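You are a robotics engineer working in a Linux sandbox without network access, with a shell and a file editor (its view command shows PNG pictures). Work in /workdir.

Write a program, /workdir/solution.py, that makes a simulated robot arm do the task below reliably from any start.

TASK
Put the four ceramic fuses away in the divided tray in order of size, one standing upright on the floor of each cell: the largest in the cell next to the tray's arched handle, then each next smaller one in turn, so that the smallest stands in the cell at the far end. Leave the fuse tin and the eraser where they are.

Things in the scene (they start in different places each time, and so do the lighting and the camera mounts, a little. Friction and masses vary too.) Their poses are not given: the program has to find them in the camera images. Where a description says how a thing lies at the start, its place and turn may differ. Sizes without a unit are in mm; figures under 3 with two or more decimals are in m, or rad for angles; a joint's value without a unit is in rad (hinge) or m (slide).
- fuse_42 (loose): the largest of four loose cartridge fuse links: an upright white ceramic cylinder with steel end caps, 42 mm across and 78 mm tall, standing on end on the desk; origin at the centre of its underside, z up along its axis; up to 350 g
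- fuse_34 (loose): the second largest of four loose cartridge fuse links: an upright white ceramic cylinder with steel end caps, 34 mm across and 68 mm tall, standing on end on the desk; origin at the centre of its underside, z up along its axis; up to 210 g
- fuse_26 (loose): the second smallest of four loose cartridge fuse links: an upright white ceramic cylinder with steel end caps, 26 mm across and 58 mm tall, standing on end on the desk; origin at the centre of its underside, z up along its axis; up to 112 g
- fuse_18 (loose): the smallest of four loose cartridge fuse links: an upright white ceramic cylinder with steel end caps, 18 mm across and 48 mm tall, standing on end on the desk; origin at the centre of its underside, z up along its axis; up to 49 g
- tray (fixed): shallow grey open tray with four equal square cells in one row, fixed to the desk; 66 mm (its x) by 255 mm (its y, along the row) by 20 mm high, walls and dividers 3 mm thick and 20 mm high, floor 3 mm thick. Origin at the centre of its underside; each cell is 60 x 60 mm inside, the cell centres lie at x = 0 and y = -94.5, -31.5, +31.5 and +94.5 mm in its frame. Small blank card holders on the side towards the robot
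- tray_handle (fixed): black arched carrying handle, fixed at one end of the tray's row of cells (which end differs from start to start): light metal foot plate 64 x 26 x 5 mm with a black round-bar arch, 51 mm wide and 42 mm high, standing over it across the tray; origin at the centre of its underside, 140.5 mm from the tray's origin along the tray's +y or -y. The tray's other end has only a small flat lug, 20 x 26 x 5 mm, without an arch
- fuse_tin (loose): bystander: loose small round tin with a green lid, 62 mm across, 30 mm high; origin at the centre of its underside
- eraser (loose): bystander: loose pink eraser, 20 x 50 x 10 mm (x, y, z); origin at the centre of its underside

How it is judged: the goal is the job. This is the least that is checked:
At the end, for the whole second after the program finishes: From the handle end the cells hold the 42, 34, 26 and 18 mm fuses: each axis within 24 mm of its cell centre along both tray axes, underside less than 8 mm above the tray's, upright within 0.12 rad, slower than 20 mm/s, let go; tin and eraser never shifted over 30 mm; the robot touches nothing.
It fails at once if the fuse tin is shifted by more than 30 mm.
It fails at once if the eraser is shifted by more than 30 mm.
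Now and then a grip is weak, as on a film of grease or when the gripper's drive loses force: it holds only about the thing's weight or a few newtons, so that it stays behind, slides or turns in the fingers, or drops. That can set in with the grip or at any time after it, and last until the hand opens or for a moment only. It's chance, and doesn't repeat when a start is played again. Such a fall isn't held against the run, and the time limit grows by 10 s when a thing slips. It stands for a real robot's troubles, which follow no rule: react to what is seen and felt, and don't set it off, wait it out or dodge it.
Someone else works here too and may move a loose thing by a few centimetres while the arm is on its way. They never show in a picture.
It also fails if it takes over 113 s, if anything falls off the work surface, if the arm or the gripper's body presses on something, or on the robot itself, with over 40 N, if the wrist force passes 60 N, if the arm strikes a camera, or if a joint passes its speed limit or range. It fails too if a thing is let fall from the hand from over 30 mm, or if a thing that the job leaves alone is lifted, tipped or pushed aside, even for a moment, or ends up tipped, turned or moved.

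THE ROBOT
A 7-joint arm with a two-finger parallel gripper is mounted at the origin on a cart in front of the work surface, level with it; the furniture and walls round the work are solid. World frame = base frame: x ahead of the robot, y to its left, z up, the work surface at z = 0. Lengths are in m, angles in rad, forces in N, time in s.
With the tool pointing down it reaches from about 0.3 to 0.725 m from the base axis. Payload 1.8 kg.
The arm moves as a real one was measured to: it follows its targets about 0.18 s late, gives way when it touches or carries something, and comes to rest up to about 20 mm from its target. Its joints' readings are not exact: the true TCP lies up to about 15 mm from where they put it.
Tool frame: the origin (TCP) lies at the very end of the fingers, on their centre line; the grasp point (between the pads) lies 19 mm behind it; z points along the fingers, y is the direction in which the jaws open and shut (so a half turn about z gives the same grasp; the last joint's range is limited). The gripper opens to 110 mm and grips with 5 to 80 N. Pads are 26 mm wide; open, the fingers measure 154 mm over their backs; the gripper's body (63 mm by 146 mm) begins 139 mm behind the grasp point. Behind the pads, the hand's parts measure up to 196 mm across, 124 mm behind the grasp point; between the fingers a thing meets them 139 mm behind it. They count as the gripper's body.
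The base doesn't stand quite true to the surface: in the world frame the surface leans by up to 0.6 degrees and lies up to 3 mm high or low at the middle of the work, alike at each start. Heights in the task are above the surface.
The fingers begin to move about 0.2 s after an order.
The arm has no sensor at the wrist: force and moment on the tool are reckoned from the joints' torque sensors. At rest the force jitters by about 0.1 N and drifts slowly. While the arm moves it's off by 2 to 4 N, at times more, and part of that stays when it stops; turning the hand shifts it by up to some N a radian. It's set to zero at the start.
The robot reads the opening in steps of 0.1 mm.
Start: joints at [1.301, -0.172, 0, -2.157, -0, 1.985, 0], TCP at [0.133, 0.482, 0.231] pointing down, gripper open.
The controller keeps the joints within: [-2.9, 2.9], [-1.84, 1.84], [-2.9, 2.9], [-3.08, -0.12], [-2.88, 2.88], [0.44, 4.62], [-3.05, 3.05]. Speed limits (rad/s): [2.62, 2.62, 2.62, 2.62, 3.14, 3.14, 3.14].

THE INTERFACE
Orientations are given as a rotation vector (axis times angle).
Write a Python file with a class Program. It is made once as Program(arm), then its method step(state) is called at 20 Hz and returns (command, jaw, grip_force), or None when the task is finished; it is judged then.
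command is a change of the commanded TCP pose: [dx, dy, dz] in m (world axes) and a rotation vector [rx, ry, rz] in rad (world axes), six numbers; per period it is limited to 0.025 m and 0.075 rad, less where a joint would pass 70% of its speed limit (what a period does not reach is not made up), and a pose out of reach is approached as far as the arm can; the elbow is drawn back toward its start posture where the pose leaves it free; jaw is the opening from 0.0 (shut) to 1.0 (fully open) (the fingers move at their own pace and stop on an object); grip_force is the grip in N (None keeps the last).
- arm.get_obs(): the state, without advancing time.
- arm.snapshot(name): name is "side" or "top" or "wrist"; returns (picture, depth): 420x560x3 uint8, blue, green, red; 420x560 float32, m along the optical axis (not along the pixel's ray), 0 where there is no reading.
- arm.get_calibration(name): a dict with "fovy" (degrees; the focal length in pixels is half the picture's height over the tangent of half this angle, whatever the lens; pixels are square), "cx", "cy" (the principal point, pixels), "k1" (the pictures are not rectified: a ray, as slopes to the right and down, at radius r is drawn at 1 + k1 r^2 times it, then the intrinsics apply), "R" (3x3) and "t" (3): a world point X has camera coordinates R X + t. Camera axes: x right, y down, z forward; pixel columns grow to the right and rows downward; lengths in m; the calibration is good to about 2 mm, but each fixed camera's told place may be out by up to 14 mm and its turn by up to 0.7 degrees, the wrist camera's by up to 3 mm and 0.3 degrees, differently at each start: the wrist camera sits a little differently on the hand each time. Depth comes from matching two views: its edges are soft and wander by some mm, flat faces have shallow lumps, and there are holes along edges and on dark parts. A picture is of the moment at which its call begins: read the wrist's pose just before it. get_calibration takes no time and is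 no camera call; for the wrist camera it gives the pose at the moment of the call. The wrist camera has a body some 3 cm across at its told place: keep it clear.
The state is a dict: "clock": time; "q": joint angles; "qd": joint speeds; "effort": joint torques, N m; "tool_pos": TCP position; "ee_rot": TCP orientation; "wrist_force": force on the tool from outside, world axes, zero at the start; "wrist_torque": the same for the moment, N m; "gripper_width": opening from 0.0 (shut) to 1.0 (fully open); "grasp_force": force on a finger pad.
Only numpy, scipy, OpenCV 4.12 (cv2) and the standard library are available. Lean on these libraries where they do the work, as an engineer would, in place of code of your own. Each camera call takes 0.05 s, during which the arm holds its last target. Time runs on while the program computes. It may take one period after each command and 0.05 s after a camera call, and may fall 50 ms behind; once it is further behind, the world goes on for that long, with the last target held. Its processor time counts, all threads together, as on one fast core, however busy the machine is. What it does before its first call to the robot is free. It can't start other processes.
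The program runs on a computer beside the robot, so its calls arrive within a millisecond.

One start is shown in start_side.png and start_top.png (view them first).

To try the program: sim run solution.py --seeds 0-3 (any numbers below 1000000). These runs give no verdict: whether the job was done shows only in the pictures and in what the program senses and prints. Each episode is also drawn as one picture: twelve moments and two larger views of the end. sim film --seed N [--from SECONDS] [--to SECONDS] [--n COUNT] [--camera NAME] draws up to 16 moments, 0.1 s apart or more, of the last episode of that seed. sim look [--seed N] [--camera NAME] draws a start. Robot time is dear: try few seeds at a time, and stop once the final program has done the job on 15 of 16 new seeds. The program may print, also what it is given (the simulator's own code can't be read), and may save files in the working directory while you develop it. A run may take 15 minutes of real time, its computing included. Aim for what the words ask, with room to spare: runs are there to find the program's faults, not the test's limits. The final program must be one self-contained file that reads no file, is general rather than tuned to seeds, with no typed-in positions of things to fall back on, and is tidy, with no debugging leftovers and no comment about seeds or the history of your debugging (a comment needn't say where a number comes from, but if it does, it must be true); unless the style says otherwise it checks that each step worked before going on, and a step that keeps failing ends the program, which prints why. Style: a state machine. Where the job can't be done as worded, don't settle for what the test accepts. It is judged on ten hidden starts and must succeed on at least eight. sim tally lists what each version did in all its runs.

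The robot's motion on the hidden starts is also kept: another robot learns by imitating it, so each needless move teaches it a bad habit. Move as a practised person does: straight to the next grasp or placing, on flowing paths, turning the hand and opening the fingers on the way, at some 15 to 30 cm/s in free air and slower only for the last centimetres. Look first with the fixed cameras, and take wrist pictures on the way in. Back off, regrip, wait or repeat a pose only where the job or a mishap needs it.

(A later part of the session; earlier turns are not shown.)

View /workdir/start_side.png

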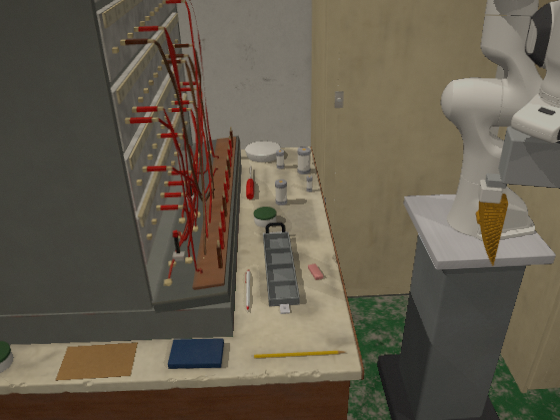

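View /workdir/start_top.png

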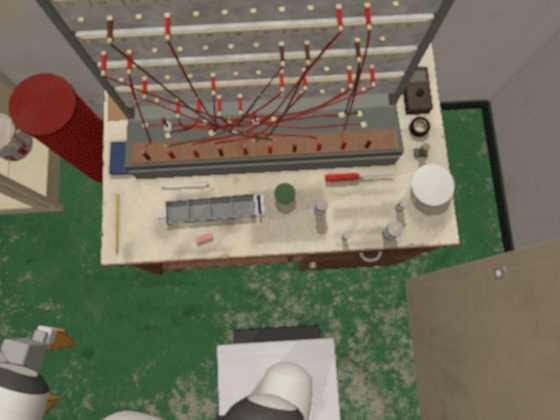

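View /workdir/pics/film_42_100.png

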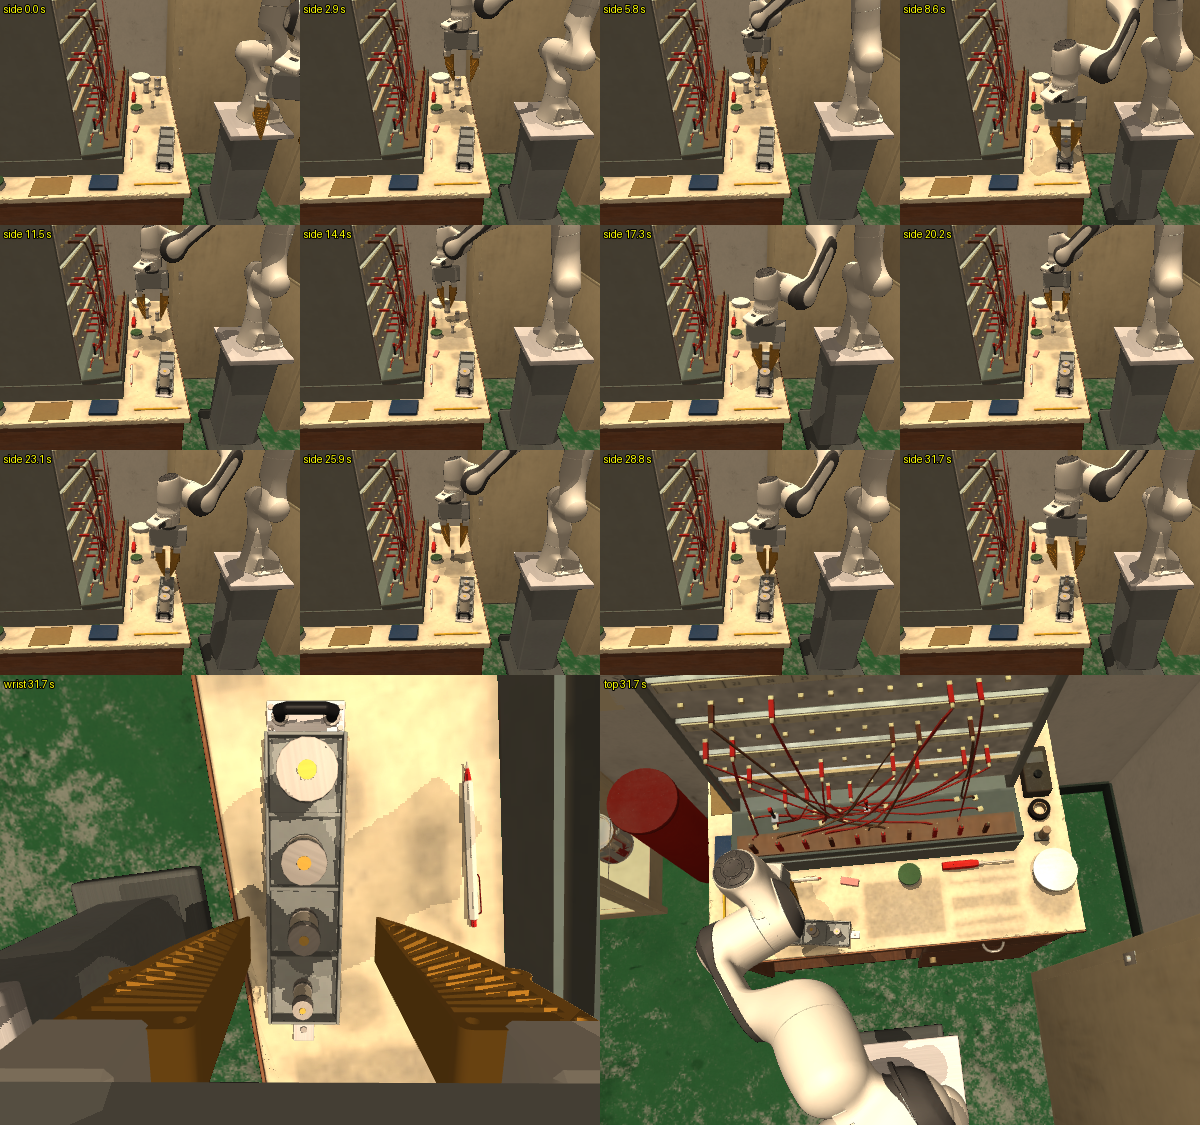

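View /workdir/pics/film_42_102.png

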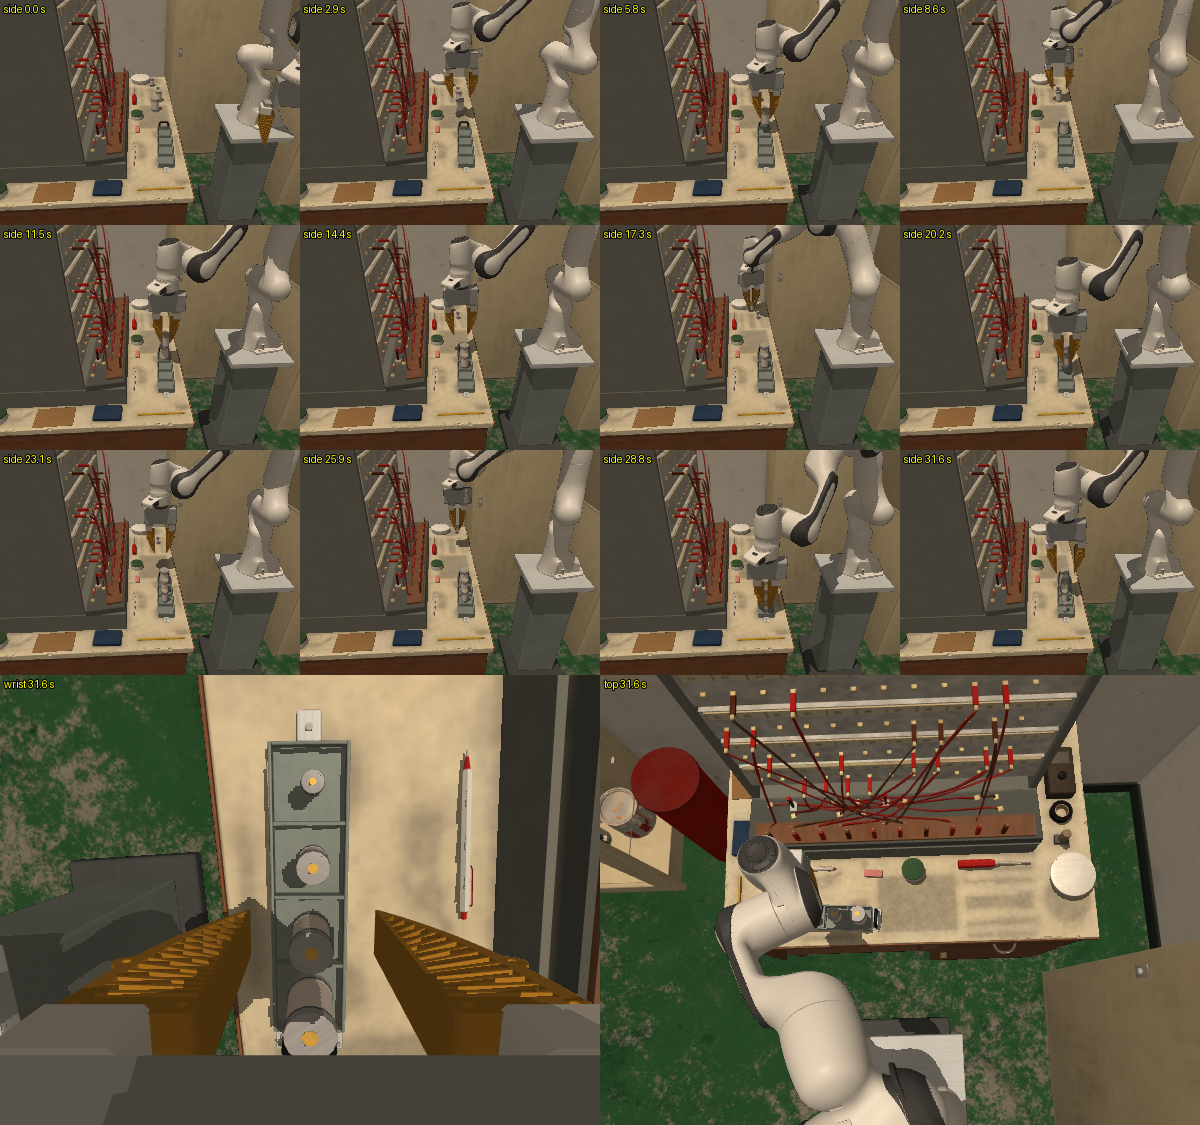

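```bash
cd /workdir && md5sum solution.py && sim run solution.py --seeds 104-107
```

```text
fea335feb9fed1c26911f0094c6e3161  solution.py
seed 104: ran (31.64 s, 0.39 s of it while the program computed)
  peaks (forces smoothed over 0.04 s; joint_speed as a share of its limit): {'wrist_N': 5.56, 'joint_speed': 0.32}
  printed:
    All four fuses stand in their cells.
seed 105: ran (33.24 s, 0.34 s of it while the program computed)
  peaks (forces smoothed over 0.04 s; joint_speed as a share of its limit): {'wrist_N': 6.3, 'joint_speed': 0.3}; upsets: ['fuse_42 was moved 29 mm at 3.2 s']
  printed:
    All four fuses stand in their cells.
seed 106: ran (33.3 s, 0.6 s of it while the program computed)
  peaks (forces smoothed over 0.04 s; joint_speed as a share of its limit): {'wrist_N': 5.46, 'joint_speed': 0.34}
  printed:
    The grip on the 34 mm fuse is failing; setting it down.
    The fingers slid off the 34 mm fuse; gripping again.
    All four fuses stand in their cells.
seed 107: ran (31.86 s, 0.36 s of it while the program computed)
  peaks (forces smoothed over 0.04 s; joint_speed as a share of its limit): {'wrist_N': 6.12, 'joint_speed': 0.35}
  printed:
    All four fuses stand in their cells.
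seed 104 drawn, picture: /workdir/pics/film_46_104.png
seed 105 drawn, picture: /workdir/pics/film_46_105.png
seed 106 drawn, picture: /workdir/pics/film_46_106.png
seed 107 drawn, picture: /workdir/pics/film_46_107.png
4 run
```

```bash
cd /workdir && sim run solution.py --seeds 108-111
```

View /workdir/pics/film_46_106.png

```text
seed 108: ran (32.93 s, 0.43 s of it while the program computed)
  peaks (forces smoothed over 0.04 s; joint_speed as a share of its limit): {'wrist_N': 4.6, 'joint_speed': 0.33}; upsets: ['fuse_42 was moved 27 mm at 3.4 s']
  printed:
    The fingers slid off the 26 mm fuse; gripping again.
    All four fuses stand in their cells.
seed 109: ran (32.72 s, 0.57 s of it while the program computed)
  peaks (forces smoothed over 0.04 s; joint_speed as a share of its limit): {'wrist_N': 5.4, 'joint_speed': 0.25}
  printed:
    All four fuses stand in their cells.
seed 110: ran (32.89 s, 0.34 s of it while the program computed)
  peaks (forces smoothed over 0.04 s; joint_speed as a share of its limit): {'wrist_N': 5.31, 'joint_speed': 0.33}
  printed:
    The fingers slid off the 34 mm fuse; gripping again.
    All four fuses stand in their cells.
seed 111: ran (30.12 s, 0.47 s of it while the program computed)
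  peaks (forces smoothed over 0.04 s; joint_speed as a share of its limit): {'wrist_N': 5.47, 'joint_speed': 0.33}
  printed:
    All four fuses stand in their cells.
seed 108 drawn, picture: /workdir/pics/film_50_108.png
seed 109 drawn, picture: /workdir/pics/film_50_109.png
seed 110 drawn, picture: /workdir/pics/film_50_110.png
seed 111 drawn, picture: /workdir/pics/film_50_111.png
4 run
```

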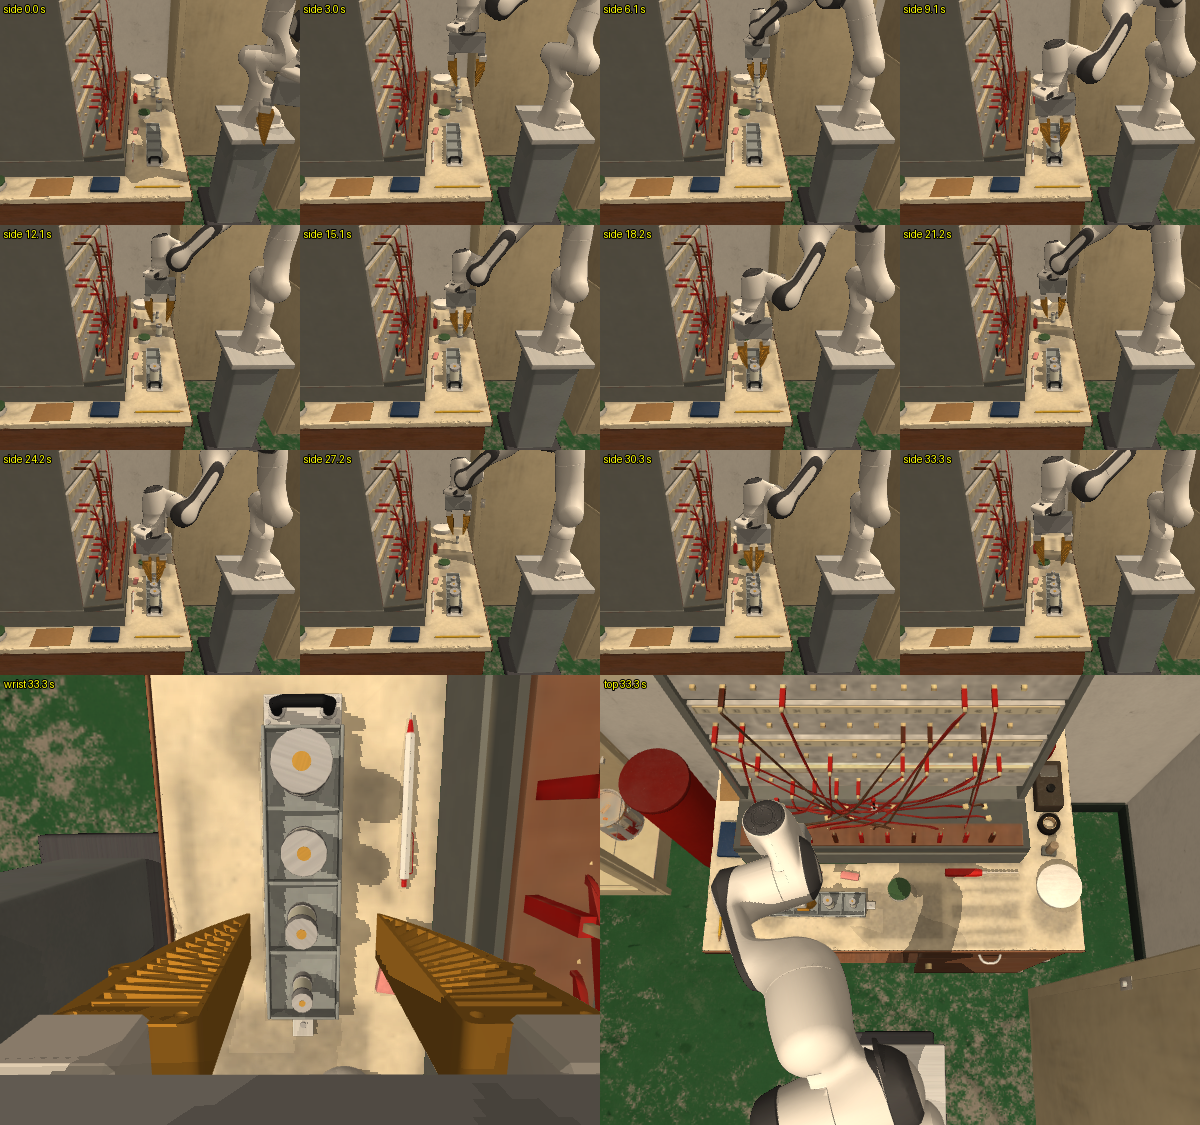

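```bash
cd /workdir && sim run solution.py --seeds 112-115
```

View /workdir/pics/film_50_110.png

View /workdir/pics/film_50_108.png

```text
seed 112: ran (36.48 s, 0.53 s of it while the program computed)
  peaks (forces smoothed over 0.04 s; joint_speed as a share of its limit): {'wrist_N': 6.17, 'joint_speed': 0.31}
  printed:
    The grip on the 26 mm fuse is failing; setting it down.
    The grip on the 18 mm fuse is failing; setting it down.
    All four fuses stand in their cells.
seed 113: ran (29.83 s, 0.48 s of it while the program computed)
  peaks (forces smoothed over 0.04 s; joint_speed as a share of its limit): {'wrist_N': 6.25, 'joint_speed': 0.26}
  printed:
    All four fuses stand in their cells.
seed 114: ran (30.08 s, 0.48 s of it while the program computed)
  peaks (forces smoothed over 0.04 s; joint_speed as a share of its limit): {'wrist_N': 5.6, 'joint_speed': 0.29}
  printed:
    All four fuses stand in their cells.
seed 115: ran (33.71 s, 0.36 s of it while the program computed)
  peaks (forces smoothed over 0.04 s; joint_speed as a share of its limit): {'wrist_N': 4.52, 'joint_speed': 0.35}
  printed:
    The fingers slid off the 42 mm fuse; gripping again.
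    All four fuses stand in their cells.
seed 112 drawn, picture: /workdir/pics/film_54_112.png
seed 113 drawn, picture: /workdir/pics/film_54_113.png
seed 114 drawn, picture: /workdir/pics/film_54_114.png
seed 115 drawn, picture: /workdir/pics/film_54_115.png
4 run
```

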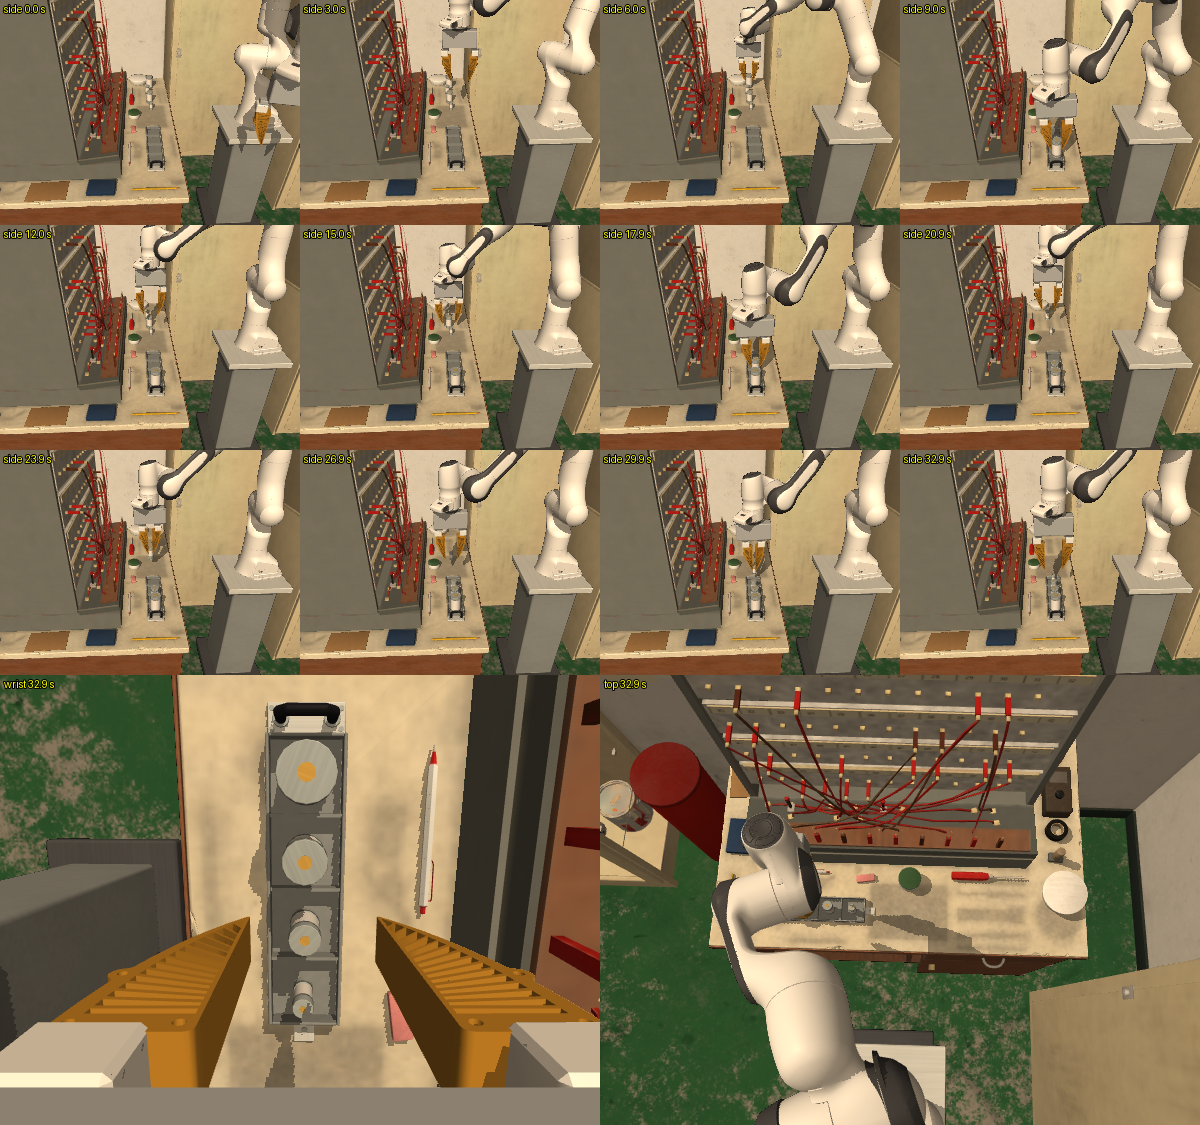

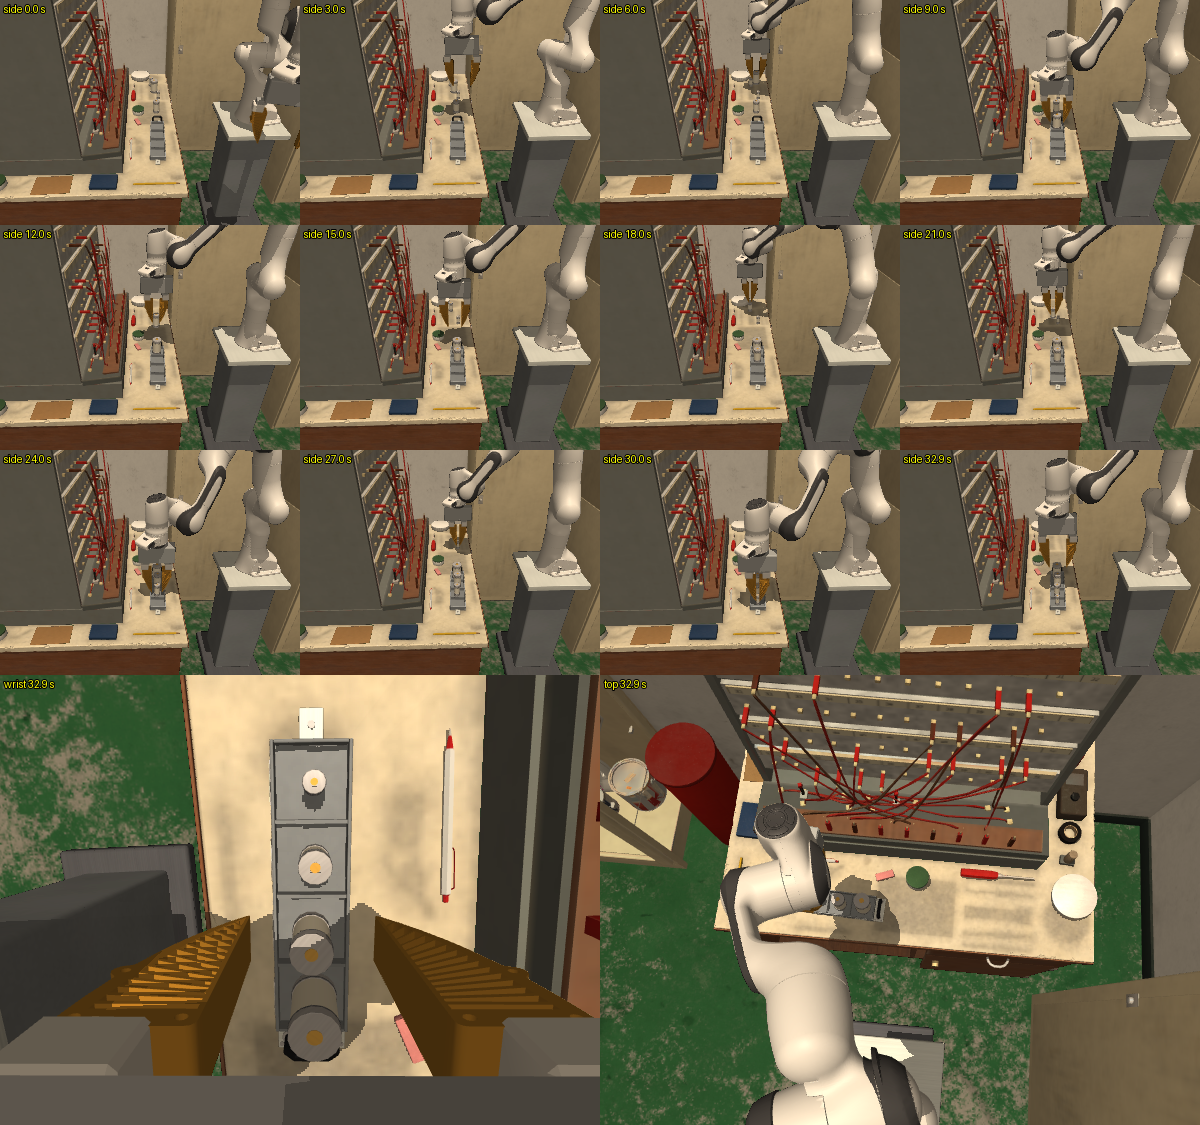

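```bash
cd /workdir && sim film --seed 110 --from 12.9 --to 14.4 --n 16 --camera wrist; python3 - <<'EOF'
import cv2,glob,numpy as np
t=[]
for s in [101,103,104,105,107,109,111,112,113,114,115]:
    f=sorted(g for g in glob.glob(f'pics/film_*_{s}.png'))[0]
    im=cv2.imread(f)[675:1125,180:430].copy()
    cv2.putText(im,str(s),(3,25),0,0.8,(0,0,255),2);t.append(im)
t.append(np.zeros_like(t[0]))
cv2.imwrite('dev/ends.png',np.vstack([np.hstack(t[:6]),np.hstack(t[6:])]))
EOF
sim tally | tail -8; md5sum solution.py; grep -nE "seed|debug|TODO|open\(" solution.py
```

View /workdir/dev/ends.png

```text
picture: /workdir/pics/part_0_110.png
version 5, dev/cur.py: 2 runs, on seeds 0-1; peak wrist force 7 N, highest fall 0 mm, largest shift of a thing to be left alone 0 mm
version 6, dev/cur.py: 6 runs, on seeds 2-7; peak wrist force 10 N, highest fall 0 mm, largest shift of a thing to be left alone 0 mm
version 7, dev/cur.py: 3 runs, on seeds 8-10; peak wrist force 9 N, highest fall 61 mm, largest shift of a thing to be left alone 0 mm
version 8, dev/cur.py: 4 runs, on seeds 11-14; peak wrist force 13 N, highest fall 39 mm, largest shift of a thing to be left alone 2 mm
version 9, dev/cur.py: 4 runs, on seeds 12-15; peak wrist force 19 N, highest fall 75 mm, largest shift of a thing to be left alone 0 mm
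version 10, dev/cur.py: 4 runs, on seeds 16-19; peak wrist force 8 N, highest fall 74 mm, largest shift of a thing to be left alone 10 mm
version 11, dev/cur.py: 4 runs, on seeds 20-23; peak wrist force 10 N, highest fall 66 mm, largest shift of a thing to be left alone 0 mm
version 12, solution.py as it stands: 16 runs, on seeds 100-115; peak wrist force 6 N, highest fall 0 mm, largest shift of a thing to be left alone 0 mm
fea335feb9fed1c26911f0094c6e3161  solution.py
```

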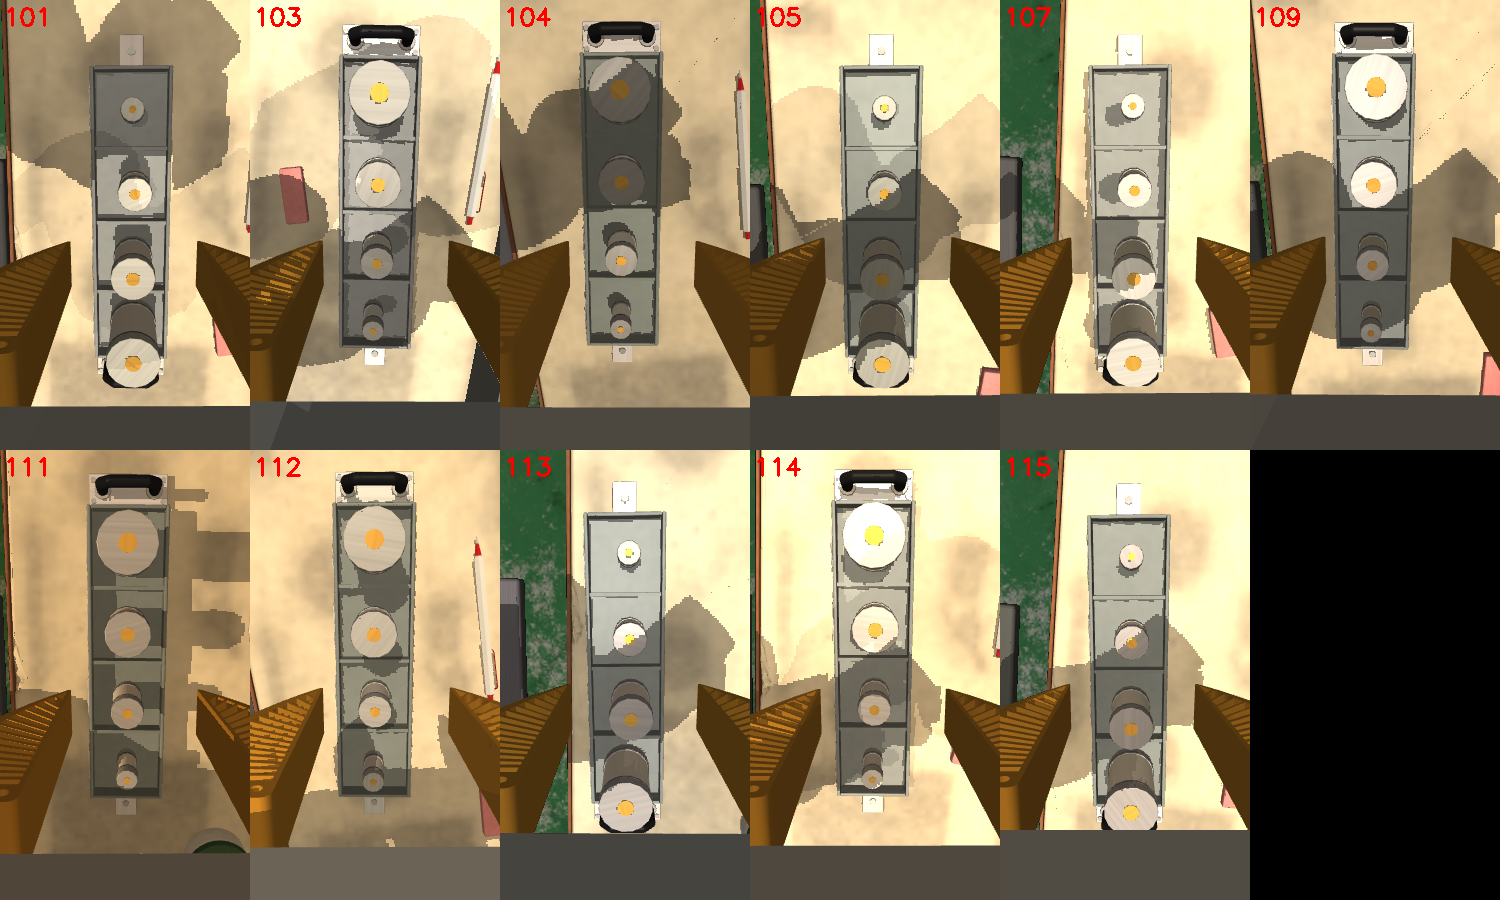

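View /workdir/pics/part_0_110.png

```bash
cd /workdir && sim tally
```

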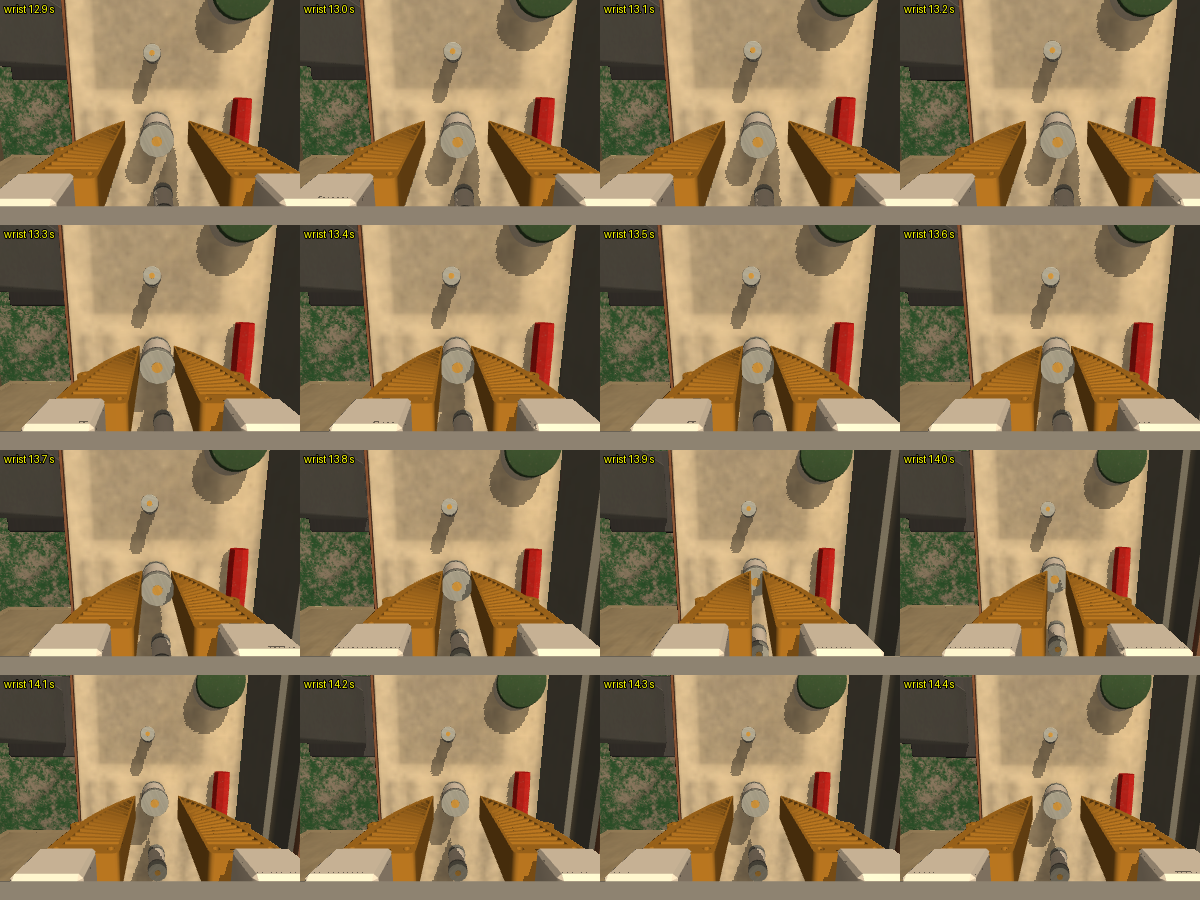

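```text
version 1, dev/dump.py: 8 runs, on seeds 0-7; peak wrist force 0 N, highest fall 0 mm, largest shift of a thing to be left alone 0 mm
version 2, dev/ex.py: 1 runs, on seeds 0; peak wrist force 2 N, highest fall 0 mm, largest shift of a thing to be left alone 0 mm
version 3, dev/cur.py: 1 runs, on seeds 0; peak wrist force 31 N, highest fall 0 mm, largest shift of a thing to be left alone 0 mm
version 4, dev/cur.py: 1 runs, on seeds 0; peak wrist force 15 N, highest fall 0 mm, largest shift of a thing to be left alone 0 mm
version 5, dev/cur.py: 2 runs, on seeds 0-1; peak wrist force 7 N, highest fall 0 mm, largest shift of a thing to be left alone 0 mm
version 6, dev/cur.py: 6 runs, on seeds 2-7; peak wrist force 10 N, highest fall 0 mm, largest shift of a thing to be left alone 0 mm
version 7, dev/cur.py: 3 runs, on seeds 8-10; peak wrist force 9 N, highest fall 61 mm, largest shift of a thing to be left alone 0 mm
version 8, dev/cur.py: 4 runs, on seeds 11-14; peak wrist force 13 N, highest fall 39 mm, largest shift of a thing to be left alone 2 mm
version 9, dev/cur.py: 4 runs, on seeds 12-15; peak wrist force 19 N, highest fall 75 mm, largest shift of a thing to be left alone 0 mm
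version 10, dev/cur.py: 4 runs, on seeds 16-19; peak wrist force 8 N, highest fall 74 mm, largest shift of a thing to be left alone 10 mm
version 11, dev/cur.py: 4 runs, on seeds 20-23; peak wrist force 10 N, highest fall 66 mm, largest shift of a thing to be left alone 0 mm
version 12, solution.py as it stands: 16 runs, on seeds 100-115; peak wrist force 6 N, highest fall 0 mm, largest shift of a thing to be left alone 0 mm
```

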